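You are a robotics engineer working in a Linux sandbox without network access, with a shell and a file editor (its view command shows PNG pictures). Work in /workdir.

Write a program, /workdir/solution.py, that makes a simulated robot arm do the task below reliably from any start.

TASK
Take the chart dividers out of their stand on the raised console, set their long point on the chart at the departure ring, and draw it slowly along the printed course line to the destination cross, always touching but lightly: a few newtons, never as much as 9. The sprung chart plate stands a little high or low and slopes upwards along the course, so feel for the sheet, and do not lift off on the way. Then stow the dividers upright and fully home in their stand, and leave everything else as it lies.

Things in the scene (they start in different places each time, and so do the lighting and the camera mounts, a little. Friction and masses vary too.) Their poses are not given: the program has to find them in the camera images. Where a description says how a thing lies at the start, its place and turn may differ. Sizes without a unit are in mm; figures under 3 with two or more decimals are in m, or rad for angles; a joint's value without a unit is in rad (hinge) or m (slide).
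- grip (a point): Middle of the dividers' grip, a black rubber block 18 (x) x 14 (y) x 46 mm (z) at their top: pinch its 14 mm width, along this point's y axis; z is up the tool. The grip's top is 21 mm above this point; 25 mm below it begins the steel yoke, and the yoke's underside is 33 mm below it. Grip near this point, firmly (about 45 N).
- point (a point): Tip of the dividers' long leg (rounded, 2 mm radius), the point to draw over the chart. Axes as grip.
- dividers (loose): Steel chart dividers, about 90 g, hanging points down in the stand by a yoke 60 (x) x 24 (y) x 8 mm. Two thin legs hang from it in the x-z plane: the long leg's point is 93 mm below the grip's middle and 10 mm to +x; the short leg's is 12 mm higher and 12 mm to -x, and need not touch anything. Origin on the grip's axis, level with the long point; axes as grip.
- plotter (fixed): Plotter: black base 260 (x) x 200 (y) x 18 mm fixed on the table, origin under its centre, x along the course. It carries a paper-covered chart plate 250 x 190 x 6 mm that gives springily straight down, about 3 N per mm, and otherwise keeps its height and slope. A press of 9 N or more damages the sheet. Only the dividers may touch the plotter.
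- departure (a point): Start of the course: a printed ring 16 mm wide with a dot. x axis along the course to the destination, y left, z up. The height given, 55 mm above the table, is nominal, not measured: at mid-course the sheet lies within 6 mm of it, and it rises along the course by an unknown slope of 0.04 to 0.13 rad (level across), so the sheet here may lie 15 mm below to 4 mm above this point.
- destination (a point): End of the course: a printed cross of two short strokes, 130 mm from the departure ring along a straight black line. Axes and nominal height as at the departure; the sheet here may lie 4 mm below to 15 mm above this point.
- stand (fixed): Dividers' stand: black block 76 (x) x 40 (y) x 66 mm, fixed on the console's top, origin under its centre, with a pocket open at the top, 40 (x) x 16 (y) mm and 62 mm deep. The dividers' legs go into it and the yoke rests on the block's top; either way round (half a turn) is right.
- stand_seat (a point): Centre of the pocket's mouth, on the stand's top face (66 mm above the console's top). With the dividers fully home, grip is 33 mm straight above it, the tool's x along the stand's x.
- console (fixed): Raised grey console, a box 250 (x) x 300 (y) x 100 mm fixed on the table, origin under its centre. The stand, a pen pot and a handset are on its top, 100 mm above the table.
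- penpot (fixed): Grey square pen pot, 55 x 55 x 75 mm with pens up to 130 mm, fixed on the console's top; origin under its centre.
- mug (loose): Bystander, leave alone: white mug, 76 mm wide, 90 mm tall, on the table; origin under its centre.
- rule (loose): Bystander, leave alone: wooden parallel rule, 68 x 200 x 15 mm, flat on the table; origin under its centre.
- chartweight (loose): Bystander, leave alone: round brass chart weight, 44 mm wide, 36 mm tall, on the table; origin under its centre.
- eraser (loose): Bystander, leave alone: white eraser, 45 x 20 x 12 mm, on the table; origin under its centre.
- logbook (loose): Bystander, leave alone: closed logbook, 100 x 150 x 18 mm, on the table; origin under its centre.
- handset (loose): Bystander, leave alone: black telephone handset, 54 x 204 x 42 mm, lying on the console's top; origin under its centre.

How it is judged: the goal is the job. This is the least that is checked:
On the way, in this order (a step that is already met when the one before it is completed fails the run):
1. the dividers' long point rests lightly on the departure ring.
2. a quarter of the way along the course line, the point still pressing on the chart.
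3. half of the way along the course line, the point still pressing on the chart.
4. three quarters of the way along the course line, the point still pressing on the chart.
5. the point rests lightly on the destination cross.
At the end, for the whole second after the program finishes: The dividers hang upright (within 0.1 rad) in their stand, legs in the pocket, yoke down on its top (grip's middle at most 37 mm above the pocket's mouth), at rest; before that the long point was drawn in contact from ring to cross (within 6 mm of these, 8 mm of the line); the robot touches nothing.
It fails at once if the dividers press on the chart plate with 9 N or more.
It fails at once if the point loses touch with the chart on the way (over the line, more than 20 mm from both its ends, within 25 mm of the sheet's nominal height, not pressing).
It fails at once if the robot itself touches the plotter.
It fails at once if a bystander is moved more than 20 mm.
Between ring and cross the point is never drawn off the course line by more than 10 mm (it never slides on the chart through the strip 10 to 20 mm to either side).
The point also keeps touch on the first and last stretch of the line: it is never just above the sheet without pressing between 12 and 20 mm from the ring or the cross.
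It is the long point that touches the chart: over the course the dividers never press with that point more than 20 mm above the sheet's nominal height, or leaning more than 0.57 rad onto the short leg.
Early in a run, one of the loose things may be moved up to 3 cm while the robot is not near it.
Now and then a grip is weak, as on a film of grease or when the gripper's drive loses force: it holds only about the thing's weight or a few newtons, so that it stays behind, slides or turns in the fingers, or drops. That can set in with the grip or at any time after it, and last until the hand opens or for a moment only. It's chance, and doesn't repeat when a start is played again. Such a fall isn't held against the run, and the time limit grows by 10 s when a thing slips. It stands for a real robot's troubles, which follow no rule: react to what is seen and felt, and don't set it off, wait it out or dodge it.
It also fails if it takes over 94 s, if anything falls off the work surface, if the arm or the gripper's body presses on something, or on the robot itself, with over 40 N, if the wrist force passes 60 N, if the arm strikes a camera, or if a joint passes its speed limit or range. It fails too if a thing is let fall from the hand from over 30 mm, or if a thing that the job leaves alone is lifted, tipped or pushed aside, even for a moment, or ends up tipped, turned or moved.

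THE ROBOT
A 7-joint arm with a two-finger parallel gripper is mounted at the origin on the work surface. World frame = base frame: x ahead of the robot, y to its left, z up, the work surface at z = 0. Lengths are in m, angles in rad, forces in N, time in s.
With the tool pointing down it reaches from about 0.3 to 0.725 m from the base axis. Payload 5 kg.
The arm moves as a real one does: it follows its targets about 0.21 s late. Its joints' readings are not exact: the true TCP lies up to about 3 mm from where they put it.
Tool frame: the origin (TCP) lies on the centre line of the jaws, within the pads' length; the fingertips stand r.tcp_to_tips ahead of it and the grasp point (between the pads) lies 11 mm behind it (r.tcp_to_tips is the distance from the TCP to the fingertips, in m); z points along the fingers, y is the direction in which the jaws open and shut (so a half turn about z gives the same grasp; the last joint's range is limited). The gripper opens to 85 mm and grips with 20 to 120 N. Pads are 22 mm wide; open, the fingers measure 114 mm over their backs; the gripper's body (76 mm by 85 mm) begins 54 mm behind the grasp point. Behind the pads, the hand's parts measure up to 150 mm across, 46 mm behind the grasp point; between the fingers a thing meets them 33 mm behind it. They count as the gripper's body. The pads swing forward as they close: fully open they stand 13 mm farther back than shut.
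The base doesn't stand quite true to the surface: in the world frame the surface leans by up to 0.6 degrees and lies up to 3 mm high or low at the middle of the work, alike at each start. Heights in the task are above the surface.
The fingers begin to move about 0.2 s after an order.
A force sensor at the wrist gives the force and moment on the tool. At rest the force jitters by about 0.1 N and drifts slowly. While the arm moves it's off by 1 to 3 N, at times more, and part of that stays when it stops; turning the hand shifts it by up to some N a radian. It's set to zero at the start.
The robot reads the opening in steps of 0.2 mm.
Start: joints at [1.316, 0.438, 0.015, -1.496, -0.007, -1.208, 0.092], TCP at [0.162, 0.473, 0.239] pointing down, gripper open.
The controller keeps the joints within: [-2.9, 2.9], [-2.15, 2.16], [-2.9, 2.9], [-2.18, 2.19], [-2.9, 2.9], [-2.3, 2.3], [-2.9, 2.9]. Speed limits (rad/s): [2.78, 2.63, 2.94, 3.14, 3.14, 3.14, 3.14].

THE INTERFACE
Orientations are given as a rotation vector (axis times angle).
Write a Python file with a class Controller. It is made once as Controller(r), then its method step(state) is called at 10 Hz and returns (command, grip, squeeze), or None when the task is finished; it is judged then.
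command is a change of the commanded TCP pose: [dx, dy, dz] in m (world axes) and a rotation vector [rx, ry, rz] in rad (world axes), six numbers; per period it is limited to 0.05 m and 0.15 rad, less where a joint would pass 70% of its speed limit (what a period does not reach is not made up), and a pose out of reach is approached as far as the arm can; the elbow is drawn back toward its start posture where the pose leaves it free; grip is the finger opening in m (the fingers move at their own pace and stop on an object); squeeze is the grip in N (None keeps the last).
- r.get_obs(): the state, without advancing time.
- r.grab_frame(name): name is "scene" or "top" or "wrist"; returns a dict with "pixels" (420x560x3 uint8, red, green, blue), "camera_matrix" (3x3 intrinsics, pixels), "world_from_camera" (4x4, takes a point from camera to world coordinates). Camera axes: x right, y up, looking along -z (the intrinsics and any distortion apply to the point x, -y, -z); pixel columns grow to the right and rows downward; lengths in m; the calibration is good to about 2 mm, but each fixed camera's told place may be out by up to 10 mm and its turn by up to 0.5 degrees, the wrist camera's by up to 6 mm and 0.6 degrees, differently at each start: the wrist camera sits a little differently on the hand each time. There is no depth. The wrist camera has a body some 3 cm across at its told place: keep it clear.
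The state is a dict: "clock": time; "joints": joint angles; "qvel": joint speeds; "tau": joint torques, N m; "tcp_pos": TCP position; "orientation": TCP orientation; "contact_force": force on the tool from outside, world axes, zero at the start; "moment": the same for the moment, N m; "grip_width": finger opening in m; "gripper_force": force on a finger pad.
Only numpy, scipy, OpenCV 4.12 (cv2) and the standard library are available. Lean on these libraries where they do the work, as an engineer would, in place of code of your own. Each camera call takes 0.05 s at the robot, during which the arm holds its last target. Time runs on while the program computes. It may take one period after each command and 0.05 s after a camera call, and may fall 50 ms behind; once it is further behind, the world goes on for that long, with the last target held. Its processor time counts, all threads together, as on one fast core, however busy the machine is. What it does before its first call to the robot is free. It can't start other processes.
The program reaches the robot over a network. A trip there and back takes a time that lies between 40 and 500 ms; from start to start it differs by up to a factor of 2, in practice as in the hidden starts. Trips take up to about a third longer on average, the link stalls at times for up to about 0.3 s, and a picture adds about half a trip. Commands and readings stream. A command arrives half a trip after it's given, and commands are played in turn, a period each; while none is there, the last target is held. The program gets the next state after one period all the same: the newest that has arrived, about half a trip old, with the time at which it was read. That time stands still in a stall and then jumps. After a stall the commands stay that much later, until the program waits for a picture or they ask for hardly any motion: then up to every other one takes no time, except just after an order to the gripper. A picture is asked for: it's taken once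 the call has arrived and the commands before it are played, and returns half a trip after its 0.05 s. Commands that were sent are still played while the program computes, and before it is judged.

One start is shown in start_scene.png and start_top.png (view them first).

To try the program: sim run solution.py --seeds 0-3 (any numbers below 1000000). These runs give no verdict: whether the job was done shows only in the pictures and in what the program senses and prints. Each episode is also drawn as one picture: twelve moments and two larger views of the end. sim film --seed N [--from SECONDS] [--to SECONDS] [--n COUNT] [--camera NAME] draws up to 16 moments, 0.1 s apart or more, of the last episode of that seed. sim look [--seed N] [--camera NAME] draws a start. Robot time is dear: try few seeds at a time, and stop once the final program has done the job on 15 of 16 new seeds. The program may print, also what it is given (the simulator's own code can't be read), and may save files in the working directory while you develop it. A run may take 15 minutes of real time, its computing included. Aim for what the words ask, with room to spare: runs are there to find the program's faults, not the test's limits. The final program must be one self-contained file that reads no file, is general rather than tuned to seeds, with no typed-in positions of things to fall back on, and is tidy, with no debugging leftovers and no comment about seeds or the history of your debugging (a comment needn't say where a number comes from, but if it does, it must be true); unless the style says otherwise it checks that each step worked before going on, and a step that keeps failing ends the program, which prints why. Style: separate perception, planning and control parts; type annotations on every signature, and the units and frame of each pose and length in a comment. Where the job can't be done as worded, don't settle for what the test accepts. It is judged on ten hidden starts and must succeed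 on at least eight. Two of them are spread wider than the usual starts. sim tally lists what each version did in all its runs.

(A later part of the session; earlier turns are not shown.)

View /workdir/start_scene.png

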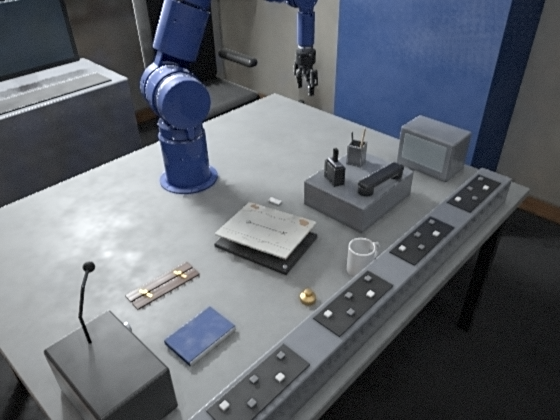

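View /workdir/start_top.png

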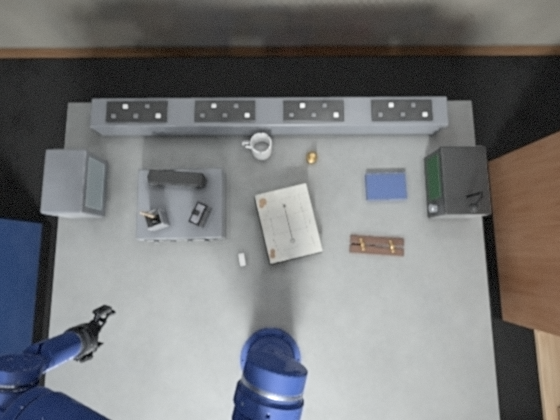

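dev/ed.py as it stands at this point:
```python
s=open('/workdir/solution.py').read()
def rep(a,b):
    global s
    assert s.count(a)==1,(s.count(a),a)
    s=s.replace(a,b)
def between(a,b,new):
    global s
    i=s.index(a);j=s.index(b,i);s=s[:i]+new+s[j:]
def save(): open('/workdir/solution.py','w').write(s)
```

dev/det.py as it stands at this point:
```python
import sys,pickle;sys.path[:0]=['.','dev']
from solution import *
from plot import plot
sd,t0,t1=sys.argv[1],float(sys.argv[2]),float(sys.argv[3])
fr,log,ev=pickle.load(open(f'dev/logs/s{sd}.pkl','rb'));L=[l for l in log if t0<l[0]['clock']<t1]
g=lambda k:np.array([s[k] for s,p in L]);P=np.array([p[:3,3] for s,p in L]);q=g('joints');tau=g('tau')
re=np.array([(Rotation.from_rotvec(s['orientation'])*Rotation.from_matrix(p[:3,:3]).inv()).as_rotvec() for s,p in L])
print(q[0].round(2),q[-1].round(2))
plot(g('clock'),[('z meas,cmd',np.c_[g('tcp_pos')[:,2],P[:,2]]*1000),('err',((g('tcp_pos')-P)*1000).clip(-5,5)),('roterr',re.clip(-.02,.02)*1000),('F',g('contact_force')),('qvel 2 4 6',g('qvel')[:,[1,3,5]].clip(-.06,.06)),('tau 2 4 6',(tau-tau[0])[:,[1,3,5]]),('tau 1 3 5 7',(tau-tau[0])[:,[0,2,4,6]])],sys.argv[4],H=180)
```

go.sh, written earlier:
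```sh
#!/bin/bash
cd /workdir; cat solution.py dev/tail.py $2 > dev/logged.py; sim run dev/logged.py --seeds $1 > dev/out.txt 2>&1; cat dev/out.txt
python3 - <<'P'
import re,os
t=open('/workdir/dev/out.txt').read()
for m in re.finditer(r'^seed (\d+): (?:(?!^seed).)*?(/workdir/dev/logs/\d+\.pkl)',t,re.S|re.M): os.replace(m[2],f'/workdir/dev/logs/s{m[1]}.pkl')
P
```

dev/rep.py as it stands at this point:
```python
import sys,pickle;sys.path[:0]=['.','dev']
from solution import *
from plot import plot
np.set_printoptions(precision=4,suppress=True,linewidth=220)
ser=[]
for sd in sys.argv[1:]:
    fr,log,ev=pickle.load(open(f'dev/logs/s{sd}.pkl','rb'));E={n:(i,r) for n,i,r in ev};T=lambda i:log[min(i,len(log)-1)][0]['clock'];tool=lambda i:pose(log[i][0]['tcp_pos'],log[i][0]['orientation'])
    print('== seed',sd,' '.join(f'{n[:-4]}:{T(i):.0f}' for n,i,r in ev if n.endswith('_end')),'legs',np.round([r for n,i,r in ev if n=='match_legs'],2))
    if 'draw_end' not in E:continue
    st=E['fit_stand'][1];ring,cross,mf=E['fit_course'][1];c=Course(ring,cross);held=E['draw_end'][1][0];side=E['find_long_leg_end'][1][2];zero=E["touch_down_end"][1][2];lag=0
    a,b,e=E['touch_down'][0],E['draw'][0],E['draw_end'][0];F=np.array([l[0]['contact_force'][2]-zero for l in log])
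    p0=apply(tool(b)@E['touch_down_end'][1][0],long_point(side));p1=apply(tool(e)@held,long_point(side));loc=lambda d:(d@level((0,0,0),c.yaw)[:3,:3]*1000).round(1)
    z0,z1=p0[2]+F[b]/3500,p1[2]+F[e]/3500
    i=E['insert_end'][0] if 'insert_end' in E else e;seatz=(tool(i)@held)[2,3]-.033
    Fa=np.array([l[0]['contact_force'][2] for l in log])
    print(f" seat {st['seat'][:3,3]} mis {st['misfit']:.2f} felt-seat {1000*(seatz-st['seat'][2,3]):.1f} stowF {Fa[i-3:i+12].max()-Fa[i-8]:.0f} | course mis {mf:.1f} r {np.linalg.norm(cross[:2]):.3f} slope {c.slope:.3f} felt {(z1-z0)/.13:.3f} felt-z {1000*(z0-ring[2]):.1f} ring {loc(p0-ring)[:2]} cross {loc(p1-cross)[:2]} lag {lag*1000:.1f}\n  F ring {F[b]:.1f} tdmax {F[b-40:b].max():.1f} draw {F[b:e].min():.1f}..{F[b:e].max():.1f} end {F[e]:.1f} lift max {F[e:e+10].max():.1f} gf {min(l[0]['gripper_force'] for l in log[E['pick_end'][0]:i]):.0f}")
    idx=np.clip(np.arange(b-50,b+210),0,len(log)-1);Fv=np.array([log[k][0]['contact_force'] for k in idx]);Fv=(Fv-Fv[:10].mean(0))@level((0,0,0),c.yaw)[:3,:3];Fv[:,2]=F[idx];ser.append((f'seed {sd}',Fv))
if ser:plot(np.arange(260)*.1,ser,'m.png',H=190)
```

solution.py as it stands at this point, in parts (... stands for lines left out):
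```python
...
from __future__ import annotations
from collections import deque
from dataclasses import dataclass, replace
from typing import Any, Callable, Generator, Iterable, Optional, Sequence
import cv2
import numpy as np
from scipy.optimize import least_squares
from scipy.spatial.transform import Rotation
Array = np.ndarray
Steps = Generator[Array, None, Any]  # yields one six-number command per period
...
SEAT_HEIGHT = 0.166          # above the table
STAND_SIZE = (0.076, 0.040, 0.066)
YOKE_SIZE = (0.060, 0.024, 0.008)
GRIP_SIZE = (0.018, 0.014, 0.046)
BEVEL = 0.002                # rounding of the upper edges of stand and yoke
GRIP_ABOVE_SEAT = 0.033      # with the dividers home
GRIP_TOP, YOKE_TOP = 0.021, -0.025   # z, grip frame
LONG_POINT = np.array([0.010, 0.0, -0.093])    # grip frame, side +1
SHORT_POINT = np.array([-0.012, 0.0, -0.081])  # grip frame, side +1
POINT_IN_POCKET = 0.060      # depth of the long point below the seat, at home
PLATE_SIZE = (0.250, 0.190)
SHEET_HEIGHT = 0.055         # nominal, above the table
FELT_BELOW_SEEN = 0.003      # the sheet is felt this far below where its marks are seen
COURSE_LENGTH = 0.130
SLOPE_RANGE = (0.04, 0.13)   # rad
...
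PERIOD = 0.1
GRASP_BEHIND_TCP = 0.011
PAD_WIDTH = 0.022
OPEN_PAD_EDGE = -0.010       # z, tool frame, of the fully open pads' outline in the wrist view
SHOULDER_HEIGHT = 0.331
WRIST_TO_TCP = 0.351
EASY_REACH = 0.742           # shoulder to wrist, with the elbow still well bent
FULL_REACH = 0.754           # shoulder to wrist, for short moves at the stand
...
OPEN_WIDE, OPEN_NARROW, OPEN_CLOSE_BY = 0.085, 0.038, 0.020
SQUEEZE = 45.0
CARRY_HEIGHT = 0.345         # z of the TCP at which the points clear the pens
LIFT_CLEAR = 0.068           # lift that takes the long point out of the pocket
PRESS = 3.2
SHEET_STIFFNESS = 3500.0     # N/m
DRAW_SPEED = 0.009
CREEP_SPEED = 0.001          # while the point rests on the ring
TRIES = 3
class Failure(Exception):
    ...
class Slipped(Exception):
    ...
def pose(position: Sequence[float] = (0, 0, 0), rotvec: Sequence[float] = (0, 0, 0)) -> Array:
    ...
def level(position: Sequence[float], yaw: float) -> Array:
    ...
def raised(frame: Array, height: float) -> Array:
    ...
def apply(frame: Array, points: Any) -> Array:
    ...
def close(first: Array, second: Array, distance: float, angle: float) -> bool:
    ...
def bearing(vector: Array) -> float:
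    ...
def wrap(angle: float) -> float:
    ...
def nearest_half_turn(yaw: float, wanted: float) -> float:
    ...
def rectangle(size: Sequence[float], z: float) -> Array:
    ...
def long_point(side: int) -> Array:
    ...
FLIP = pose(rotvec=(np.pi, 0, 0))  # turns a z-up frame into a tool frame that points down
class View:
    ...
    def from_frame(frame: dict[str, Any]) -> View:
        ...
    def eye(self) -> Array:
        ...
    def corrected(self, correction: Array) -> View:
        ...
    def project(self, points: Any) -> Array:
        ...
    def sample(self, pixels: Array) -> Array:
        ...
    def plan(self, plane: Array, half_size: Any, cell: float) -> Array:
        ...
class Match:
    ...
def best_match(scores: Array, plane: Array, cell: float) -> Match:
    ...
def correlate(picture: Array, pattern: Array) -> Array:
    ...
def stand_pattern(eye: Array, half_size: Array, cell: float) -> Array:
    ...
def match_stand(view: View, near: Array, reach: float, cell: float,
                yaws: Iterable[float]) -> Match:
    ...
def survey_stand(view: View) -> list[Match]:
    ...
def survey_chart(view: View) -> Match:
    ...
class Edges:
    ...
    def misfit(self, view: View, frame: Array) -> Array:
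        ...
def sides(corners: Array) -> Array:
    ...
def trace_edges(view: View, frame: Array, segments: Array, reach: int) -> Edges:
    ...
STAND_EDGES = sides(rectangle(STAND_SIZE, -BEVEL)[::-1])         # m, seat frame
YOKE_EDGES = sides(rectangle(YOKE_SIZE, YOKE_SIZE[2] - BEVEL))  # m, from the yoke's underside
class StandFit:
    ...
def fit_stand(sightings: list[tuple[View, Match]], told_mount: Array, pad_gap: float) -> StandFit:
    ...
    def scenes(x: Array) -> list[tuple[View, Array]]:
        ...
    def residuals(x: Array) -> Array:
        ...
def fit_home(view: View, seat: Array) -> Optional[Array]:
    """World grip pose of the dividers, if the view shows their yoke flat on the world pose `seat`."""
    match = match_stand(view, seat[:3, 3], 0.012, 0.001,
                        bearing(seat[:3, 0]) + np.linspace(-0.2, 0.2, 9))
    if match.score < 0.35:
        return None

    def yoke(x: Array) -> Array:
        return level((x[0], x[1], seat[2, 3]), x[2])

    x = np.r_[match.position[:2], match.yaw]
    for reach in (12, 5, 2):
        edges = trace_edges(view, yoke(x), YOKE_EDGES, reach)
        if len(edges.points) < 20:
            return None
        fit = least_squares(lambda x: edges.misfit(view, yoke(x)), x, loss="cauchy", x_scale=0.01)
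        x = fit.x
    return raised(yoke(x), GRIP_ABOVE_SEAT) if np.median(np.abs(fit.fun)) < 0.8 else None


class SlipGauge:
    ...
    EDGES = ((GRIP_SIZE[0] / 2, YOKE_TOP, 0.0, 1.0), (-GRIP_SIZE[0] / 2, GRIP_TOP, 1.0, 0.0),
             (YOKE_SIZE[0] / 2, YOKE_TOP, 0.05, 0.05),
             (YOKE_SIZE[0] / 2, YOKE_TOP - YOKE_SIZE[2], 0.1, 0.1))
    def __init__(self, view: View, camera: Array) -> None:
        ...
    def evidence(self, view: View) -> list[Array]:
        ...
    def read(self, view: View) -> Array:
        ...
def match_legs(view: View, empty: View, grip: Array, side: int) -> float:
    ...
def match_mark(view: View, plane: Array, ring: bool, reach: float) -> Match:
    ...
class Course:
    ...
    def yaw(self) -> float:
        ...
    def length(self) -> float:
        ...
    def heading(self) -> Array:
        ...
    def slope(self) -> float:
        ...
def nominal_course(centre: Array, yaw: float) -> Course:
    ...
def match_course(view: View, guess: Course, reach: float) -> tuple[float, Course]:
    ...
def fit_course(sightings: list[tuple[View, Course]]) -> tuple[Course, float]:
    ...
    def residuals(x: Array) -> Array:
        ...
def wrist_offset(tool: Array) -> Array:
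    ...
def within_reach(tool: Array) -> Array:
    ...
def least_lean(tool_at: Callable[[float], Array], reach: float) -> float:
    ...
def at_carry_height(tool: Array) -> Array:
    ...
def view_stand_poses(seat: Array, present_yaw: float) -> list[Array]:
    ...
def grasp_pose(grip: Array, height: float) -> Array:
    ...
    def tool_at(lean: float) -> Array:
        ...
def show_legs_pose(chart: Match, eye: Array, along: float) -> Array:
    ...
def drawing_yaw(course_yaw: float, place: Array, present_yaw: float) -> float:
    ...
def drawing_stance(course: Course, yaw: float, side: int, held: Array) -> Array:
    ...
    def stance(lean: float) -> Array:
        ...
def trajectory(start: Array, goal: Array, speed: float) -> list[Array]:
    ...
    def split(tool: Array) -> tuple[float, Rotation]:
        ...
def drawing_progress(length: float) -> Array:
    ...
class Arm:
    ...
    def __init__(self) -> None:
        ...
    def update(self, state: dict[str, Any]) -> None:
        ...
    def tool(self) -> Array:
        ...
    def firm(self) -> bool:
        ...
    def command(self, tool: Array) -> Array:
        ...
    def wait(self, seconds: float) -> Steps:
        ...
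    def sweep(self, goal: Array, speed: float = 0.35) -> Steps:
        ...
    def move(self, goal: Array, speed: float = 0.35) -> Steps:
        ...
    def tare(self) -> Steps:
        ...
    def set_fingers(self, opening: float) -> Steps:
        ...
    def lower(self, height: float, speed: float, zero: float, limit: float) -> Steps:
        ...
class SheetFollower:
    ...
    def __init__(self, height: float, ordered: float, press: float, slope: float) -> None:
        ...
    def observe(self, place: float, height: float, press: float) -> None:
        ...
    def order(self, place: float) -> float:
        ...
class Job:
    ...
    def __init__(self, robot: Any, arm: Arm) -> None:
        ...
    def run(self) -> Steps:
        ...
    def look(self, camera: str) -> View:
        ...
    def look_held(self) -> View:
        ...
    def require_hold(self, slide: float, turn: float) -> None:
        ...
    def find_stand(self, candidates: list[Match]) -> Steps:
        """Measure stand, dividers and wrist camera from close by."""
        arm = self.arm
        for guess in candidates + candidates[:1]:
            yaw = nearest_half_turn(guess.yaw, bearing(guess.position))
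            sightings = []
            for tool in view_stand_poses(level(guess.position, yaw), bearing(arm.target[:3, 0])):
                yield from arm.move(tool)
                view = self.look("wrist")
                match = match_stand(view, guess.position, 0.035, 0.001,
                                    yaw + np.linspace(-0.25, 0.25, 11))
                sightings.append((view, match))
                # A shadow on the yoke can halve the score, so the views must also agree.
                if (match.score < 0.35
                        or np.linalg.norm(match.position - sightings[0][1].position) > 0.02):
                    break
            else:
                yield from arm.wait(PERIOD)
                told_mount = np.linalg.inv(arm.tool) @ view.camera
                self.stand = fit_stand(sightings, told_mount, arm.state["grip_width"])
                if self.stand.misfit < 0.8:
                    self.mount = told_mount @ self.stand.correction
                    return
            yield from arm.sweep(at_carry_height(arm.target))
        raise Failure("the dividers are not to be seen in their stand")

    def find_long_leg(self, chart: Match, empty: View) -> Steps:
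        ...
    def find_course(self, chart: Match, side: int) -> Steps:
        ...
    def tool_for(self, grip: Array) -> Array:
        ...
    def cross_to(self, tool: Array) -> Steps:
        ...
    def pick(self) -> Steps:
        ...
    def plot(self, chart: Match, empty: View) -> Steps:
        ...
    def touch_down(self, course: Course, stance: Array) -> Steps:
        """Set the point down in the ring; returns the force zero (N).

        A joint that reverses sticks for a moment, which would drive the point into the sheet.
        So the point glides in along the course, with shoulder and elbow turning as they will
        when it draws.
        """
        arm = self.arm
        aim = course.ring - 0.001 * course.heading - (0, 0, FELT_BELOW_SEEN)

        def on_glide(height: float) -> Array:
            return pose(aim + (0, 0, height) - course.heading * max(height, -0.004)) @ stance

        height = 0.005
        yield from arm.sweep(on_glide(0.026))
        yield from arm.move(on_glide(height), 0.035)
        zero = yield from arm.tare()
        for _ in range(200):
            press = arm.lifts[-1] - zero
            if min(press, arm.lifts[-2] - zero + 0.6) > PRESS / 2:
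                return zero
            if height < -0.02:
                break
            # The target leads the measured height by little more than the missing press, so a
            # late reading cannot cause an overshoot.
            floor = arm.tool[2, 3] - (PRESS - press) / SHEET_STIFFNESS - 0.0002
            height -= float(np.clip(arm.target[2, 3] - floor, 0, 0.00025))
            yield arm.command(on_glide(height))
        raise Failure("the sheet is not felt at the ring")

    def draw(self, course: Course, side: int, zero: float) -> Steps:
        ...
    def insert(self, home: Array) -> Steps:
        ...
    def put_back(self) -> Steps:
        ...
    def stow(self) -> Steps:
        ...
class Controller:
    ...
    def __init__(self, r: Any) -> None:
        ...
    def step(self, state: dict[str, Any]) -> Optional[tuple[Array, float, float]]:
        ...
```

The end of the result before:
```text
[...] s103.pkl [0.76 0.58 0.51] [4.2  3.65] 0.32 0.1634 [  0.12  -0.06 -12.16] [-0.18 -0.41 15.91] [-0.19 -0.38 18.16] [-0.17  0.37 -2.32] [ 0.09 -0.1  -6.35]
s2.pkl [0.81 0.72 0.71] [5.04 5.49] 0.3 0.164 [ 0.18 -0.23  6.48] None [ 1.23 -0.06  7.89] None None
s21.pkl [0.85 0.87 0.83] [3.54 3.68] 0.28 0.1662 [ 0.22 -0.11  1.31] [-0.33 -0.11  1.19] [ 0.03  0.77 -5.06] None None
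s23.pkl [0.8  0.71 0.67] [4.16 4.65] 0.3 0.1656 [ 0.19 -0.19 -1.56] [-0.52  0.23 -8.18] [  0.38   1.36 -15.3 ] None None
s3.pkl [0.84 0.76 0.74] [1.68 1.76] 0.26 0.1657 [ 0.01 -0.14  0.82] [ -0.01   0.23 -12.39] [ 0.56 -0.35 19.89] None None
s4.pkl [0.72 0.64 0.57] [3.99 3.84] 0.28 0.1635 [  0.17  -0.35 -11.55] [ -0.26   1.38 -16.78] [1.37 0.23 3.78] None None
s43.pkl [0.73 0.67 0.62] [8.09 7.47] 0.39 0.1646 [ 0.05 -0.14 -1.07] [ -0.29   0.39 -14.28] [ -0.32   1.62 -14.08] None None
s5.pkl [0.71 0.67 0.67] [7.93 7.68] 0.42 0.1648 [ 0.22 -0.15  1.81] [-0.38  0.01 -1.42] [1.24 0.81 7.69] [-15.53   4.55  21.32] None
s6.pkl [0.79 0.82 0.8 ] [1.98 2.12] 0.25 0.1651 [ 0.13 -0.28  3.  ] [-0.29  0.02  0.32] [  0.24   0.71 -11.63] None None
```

```bash
cd /workdir; python3 - <<'E'
import sys;sys.path.insert(0,'dev')
from ed import *
rep("if self.stand.misfit < 0.8:","if self.stand.misfit < 1.0:")
rep("""    return raised(yoke(x), GRIP_ABOVE_SEAT) if np.median(np.abs(fit.fun)) < 0.8 else None
""","""    home = np.median(np.abs(fit.fun)) < 1.1 and np.linalg.norm(x[:2] - seat[:2, 3]) < 0.011
    return raised(yoke(x), GRIP_ABOVE_SEAT) if home else None
""")
save()
E
cat >> dev/rep.py <<'E'
for sd in sys.argv[1:]:
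    fr,log,ev=pickle.load(open(f'dev/logs/s{sd}.pkl','rb'));E={n:(i,r) for n,i,r in ev}
    if 'pick_end' in E:print(sd,'pick peak',max(np.linalg.norm(l[0]['contact_force']) for l in log[:E['pick_end'][0]]).round(1),'held',E['pick_end'][1][0][:3,3]*1000,end=' | ')
E
dev/go.sh 101,103,104,105; python3 dev/rep.py 101 103 104 105
```

View /workdir/m.png

```text
seed 101: ran (69.4 s, 0.3 s of it while the program computed)
  peaks (forces smoothed over 0.04 s; joint_speed as a share of its limit): {'wrist_N': 6.93, 'joint_speed': 0.56}
  printed:
    /workdir/dev/logs/1799216506958.pkl
    done: the course is drawn and the dividers are stowed
seed 103: ran (73.12 s, 0.33 s of it while the program computed)
  peaks (forces smoothed over 0.04 s; joint_speed as a share of its limit): {'wrist_N': 19.42, 'joint_speed': 0.54}
  printed:
    /workdir/dev/logs/1799216506496.pkl
    done: the course is drawn and the dividers are stowed
seed 104: ran (65.79 s, 0.33 s of it while the program computed)
  peaks (forces smoothed over 0.04 s; joint_speed as a share of its limit): {'wrist_N': 6.81, 'joint_speed': 0.37}
  printed:
    /workdir/dev/logs/1799216507902.pkl
    done: the course is drawn and the dividers are stowed
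seed 105: ran (70.44 s, 0.33 s of it while the program computed)
  peaks (forces smoothed over 0.04 s; joint_speed as a share of its limit): {'wrist_N': 5.71, 'joint_speed': 0.45}
  printed:
    /workdir/dev/logs/1799216508622.pkl
    done: the course is drawn and the dividers are stowed
seed 101 drawn, picture: /workdir/pics/film_22_101.png
seed 103 drawn, picture: /workdir/pics/film_22_103.png
seed 104 drawn, picture: /workdir/pics/film_22_104.png
seed 105 drawn, picture: /workdir/pics/film_22_105.png
4 run
== seed 101 find_stand:9 pick:15 find_long_leg:21 find_course:25 touch_down:33 draw:51 insert:66 stow:68 legs [0.97 0.84]
 seat [0.3912 0.4351 0.1639] mis 0.25 felt-seat 0.3 stowF 8 | course mis 0.4 r 0.662 slope 0.061 felt 0.047 felt-z -2.3 ring [-0.6  0.4] cross [0.3 0.4] lag 0.0
  F ring 1.7 tdmax 1.5 draw 1.7..3.9 end 3.2 lift max 3.3 gf 44
== seed 103 find_stand:9 pick:19 find_long_leg:25 find_course:29 touch_down:37 draw:55 insert:69 stow:72 legs [0.95 0.81]
 seat [0.454  0.2785 0.1626] mis 0.31 felt-seat 0.0 stowF 20 | course mis 0.5 r 0.647 slope 0.113 felt 0.111 felt-z -5.8 ring [2.8 0.4] cross [0.3 0.2] lag 0.0
  F ring 1.6 tdmax 1.3 draw 1.6..3.8 end 3.5 lift max 3.6 gf 44
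== seed 104 find_stand:8 pick:15 find_long_leg:20 find_course:23 touch_down:30 draw:48 insert:62 stow:64 legs [0.97 0.84]
 seat [0.4399 0.3142 0.1656] mis 0.23 felt-seat 0.6 stowF 8 | course mis 0.2 r 0.608 slope 0.072 felt 0.063 felt-z -1.5 ring [-1.3  0.4] cross [0.2 0.5] lag 0.0
  F ring 1.9 tdmax 1.5 draw 1.8..4.0 end 3.2 lift max 3.3 gf 44
== seed 105 find_stand:10 pick:17 find_long_leg:22 find_course:26 touch_down:34 draw:52 insert:66 stow:69 legs [0.96 0.83]
 seat [0.5571 0.1239 0.1663] mis 0.37 felt-seat 0.3 stowF 7 | course mis 0.4 r 0.621 slope 0.108 felt 0.107 felt-z -3.2 ring [0.2 0.4] cross [0.3 0.4] lag 0.0
  F ring 1.7 tdmax 1.5 draw 1.7..3.8 end 3.0 lift max 3.2 gf 44
101 pick peak 1.5 held [ 0.09    0.     -8.9771] | 103 pick peak 16.1 held [-0.0912  0.     -7.5202] | 104 pick peak 1.5 held [-0.6322  0.     -8.3954] | 105 pick peak 2.5 held [-0.18    0.     -8.4292] |
```

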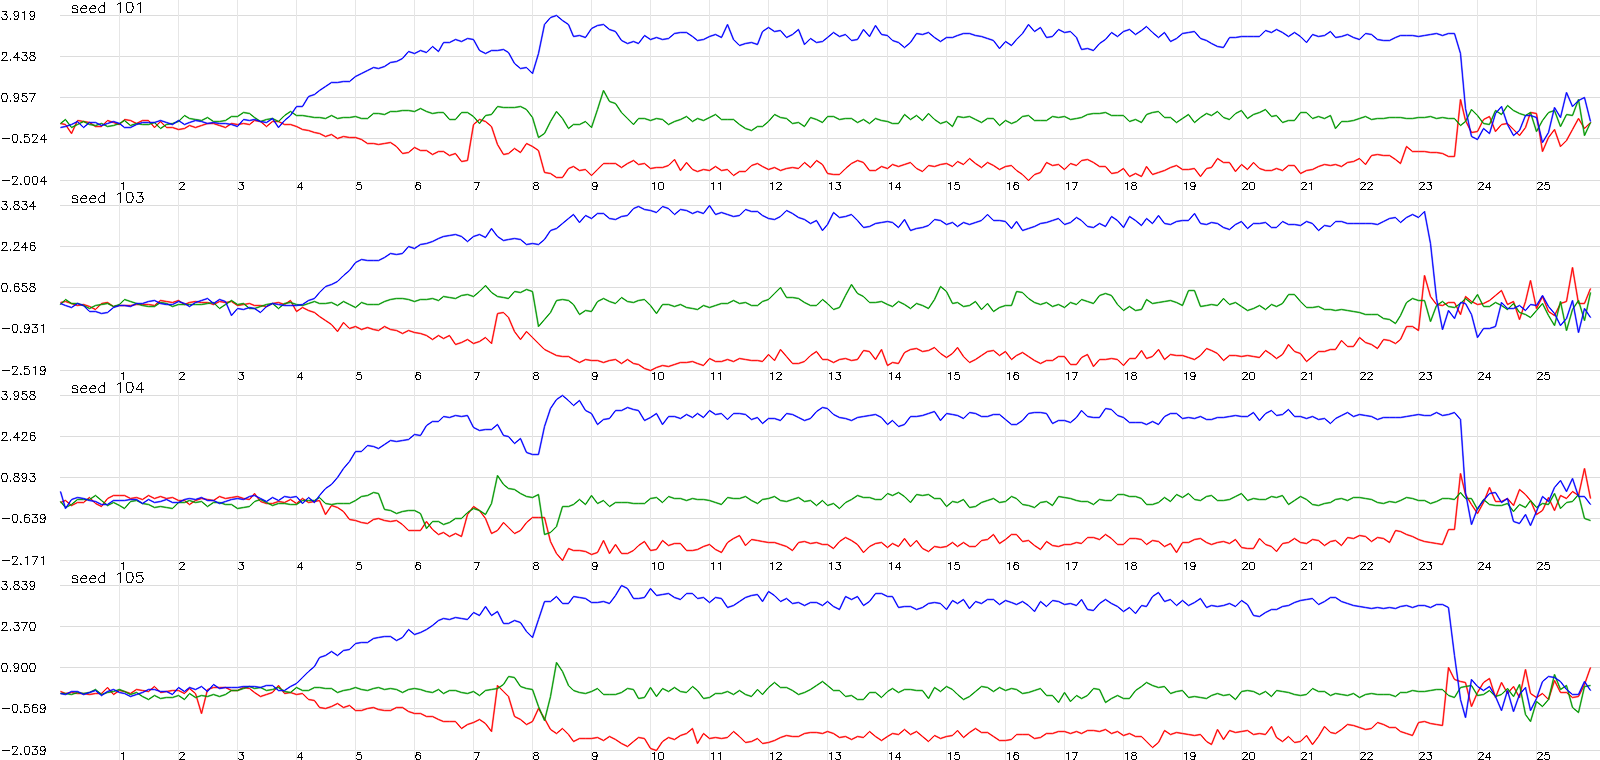

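```bash
cd /workdir; python3 - <<'E'
import sys;sys.path.insert(0,'dev')
from ed import *
rep("aim = course.ring - 0.001 *","aim = course.ring - 0.0015 *")
save()
E
sim film --seed 103 --from 37.6 --to 54.6 --n 2 --camera wrist
cat > dev/flip.py <<'E'

_fs=Job.find_stand
def _flip(self,c):
    yield from _fs(self,c);H=level((0,0,0),np.pi);self.stand=replace(self.stand,seat=self.stand.seat@H,grip=self.stand.grip@H)
    yield from self.arm.move(view_stand_poses(self.stand.seat,0)[-1])
Job.find_stand=_flip
E
cat > dev/restart.py <<'E'

_n=[0];_rh=Job.require_hold
def _r(self,a,b):
    _n[0]+=1
    if _n[0] in(1,4):print('forced at',self.arm.state['clock']);raise Slipped('forced')
    _rh(self,a,b)
Job.require_hold=_r
E
dev/go.sh 0 dev/flip.py; dev/go.sh 7 dev/restart.py; python3 dev/rep.py 0 7; sim film --seed 0 --from 30 --to 55 --n 12 --camera wrist
```

```text
picture: /workdir/pics/part_1_103.png
seed 0: ran (80.96 s, 0.27 s of it while the program computed)
  peaks (forces smoothed over 0.04 s; joint_speed as a share of its limit): {'wrist_N': 19.82, 'joint_speed': 0.38}
  printed:
    /workdir/dev/logs/1799216595512.pkl
    done: the course is drawn and the dividers are stowed
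seed 0 drawn, picture: /workdir/pics/film_23_0.png
1 run
seed 7: stopped at 94.01 s: out of time (94.01 s, 0.25 s of it while the program computed)
  peaks (forces smoothed over 0.04 s; joint_speed as a share of its limit): {'wrist_N': 12.81, 'joint_speed': 0.48}
  printed:
    /workdir/dev/logs/1799216682871.pkl
    forced at 13.7417
    starting over: forced
    forced at 29.3583
    starting over: forced
seed 7 drawn, picture: /workdir/pics/film_24_7.png
1 run
== seed 0 find_stand:9 pick:20 find_long_leg:30 find_course:34 touch_down:41 draw:59 insert:77 stow:79 legs [0.86 0.96]
 seat [0.3849 0.3525 0.1645] mis 0.26 felt-seat 0.0 stowF 20 | course mis 0.6 r 0.616 slope 0.060 felt 0.050 felt-z -2.3 ring [-0.7  0.2] cross [0.2 0.3] lag 0.0
  F ring 1.8 tdmax 1.3 draw 1.8..3.6 end 3.2 lift max 3.2 gf 44
== seed 7 find_stand:9 insert:18 stow:20 pick:26 insert:40 stow:43 pick:50 find_long_leg:54 find_course:58 touch_down:66 draw:85 legs [0.96 0.87]
picture: /workdir/pics/part_2_0.png
Traceback (most recent call last):
  File "/workdir/dev/rep.py", line 16, in <module>
    print(f" seat {st['seat'][:3,3]} mis {st['misfit']:.2f} felt-seat {1000*(seatz-st['seat'][2,3]):.1f} stowF {Fa[i-3:i+12].max()-Fa[i-8]:.0f} | course mis {mf:.1f} r {np.linalg.norm(cross[:2]):.3f} slope {c.slope:.3f} felt {(z1-z0)/.13:.3f} felt-z {1000*(z0-ring[2]):.1f} ring {loc(p0-ring)[:2]} cross {loc(p1-cross)[:2]} lag {lag*1000:.1f}\n  F ring {F[b]:.1f} tdmax {F[b-40:b].max():.1f} draw {F[b:e].min():.1f}..{F[b:e].max():.1f} end {F[e]:.1f} lift max {F[e:e+10].max():.1f} gf {min(l[0]['gripper_force'] for l in log[E['pick_end'][0]:i]):.0f}")
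                                                                                                                                                                                                                                                                                                                                                                                                                                                                                                      ~~~^^^^^^^^^^^^^^^^^^^^^^^^^^^^^^^^^^^^^^^^^^^^^^^^^^^^^^^^
ValueError: min() iterable argument is empty
```

View /workdir/pics/part_1_103.png

View /workdir/pics/part_2_0.png

```bash
cd /workdir; sim film --seed 0 --from 42 --to 58.4 --n 4 --camera scene; python3 dev/det.py 7 0 94 m3.png
```

View /workdir/m3.png

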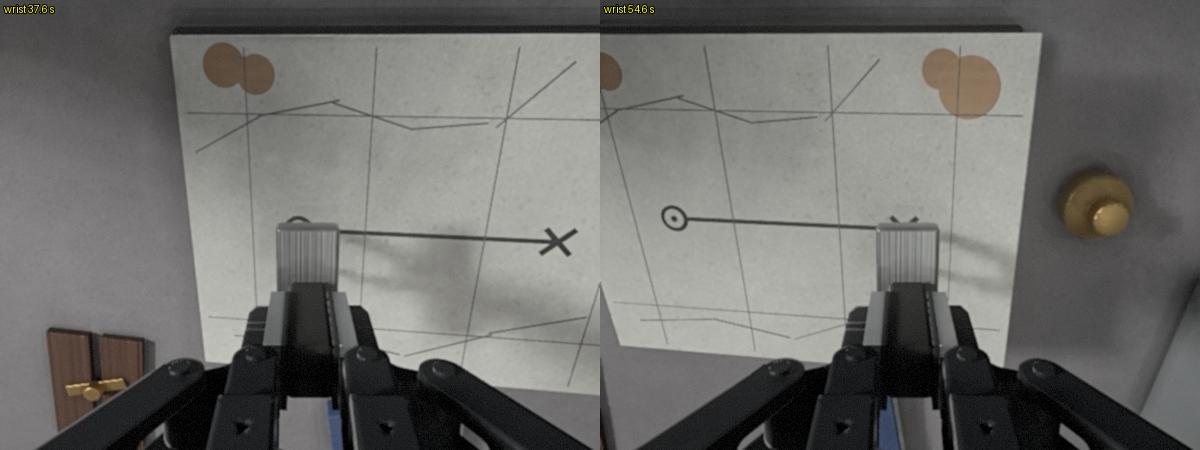

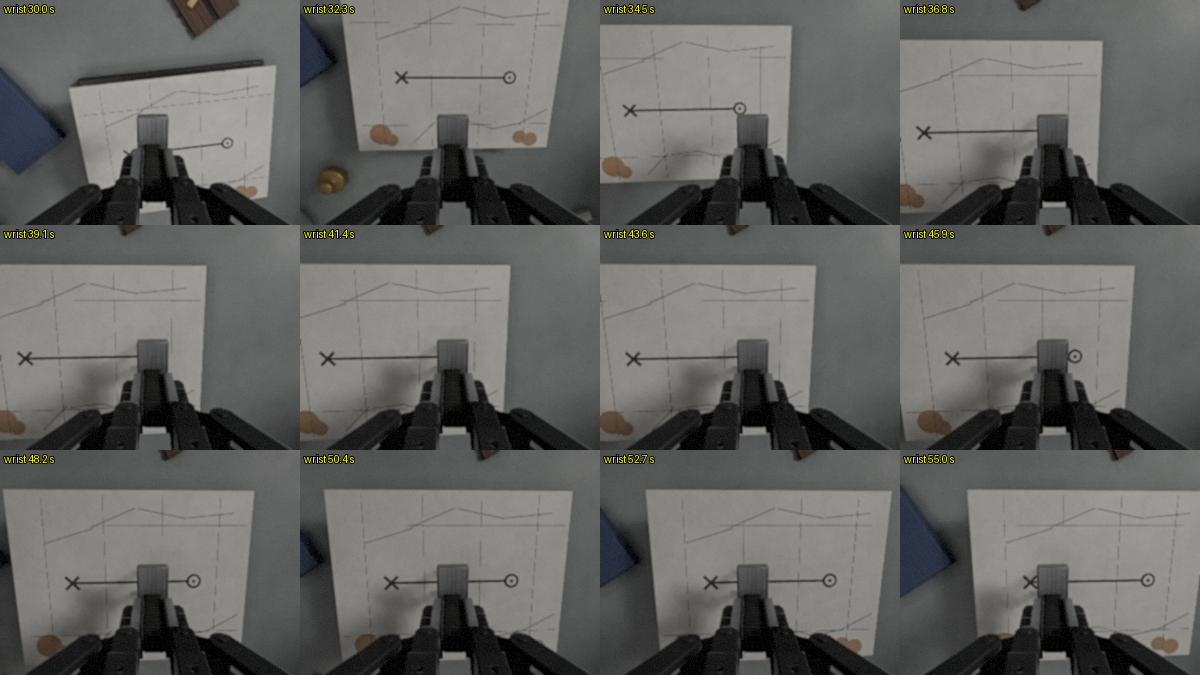

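```text
picture: /workdir/pics/part_3_0.png
[ 1.32  0.44  0.02 -1.5  -0.01 -1.21  0.09] [ 0.39  0.39 -0.03 -1.59  0.01 -1.17  0.41]
```

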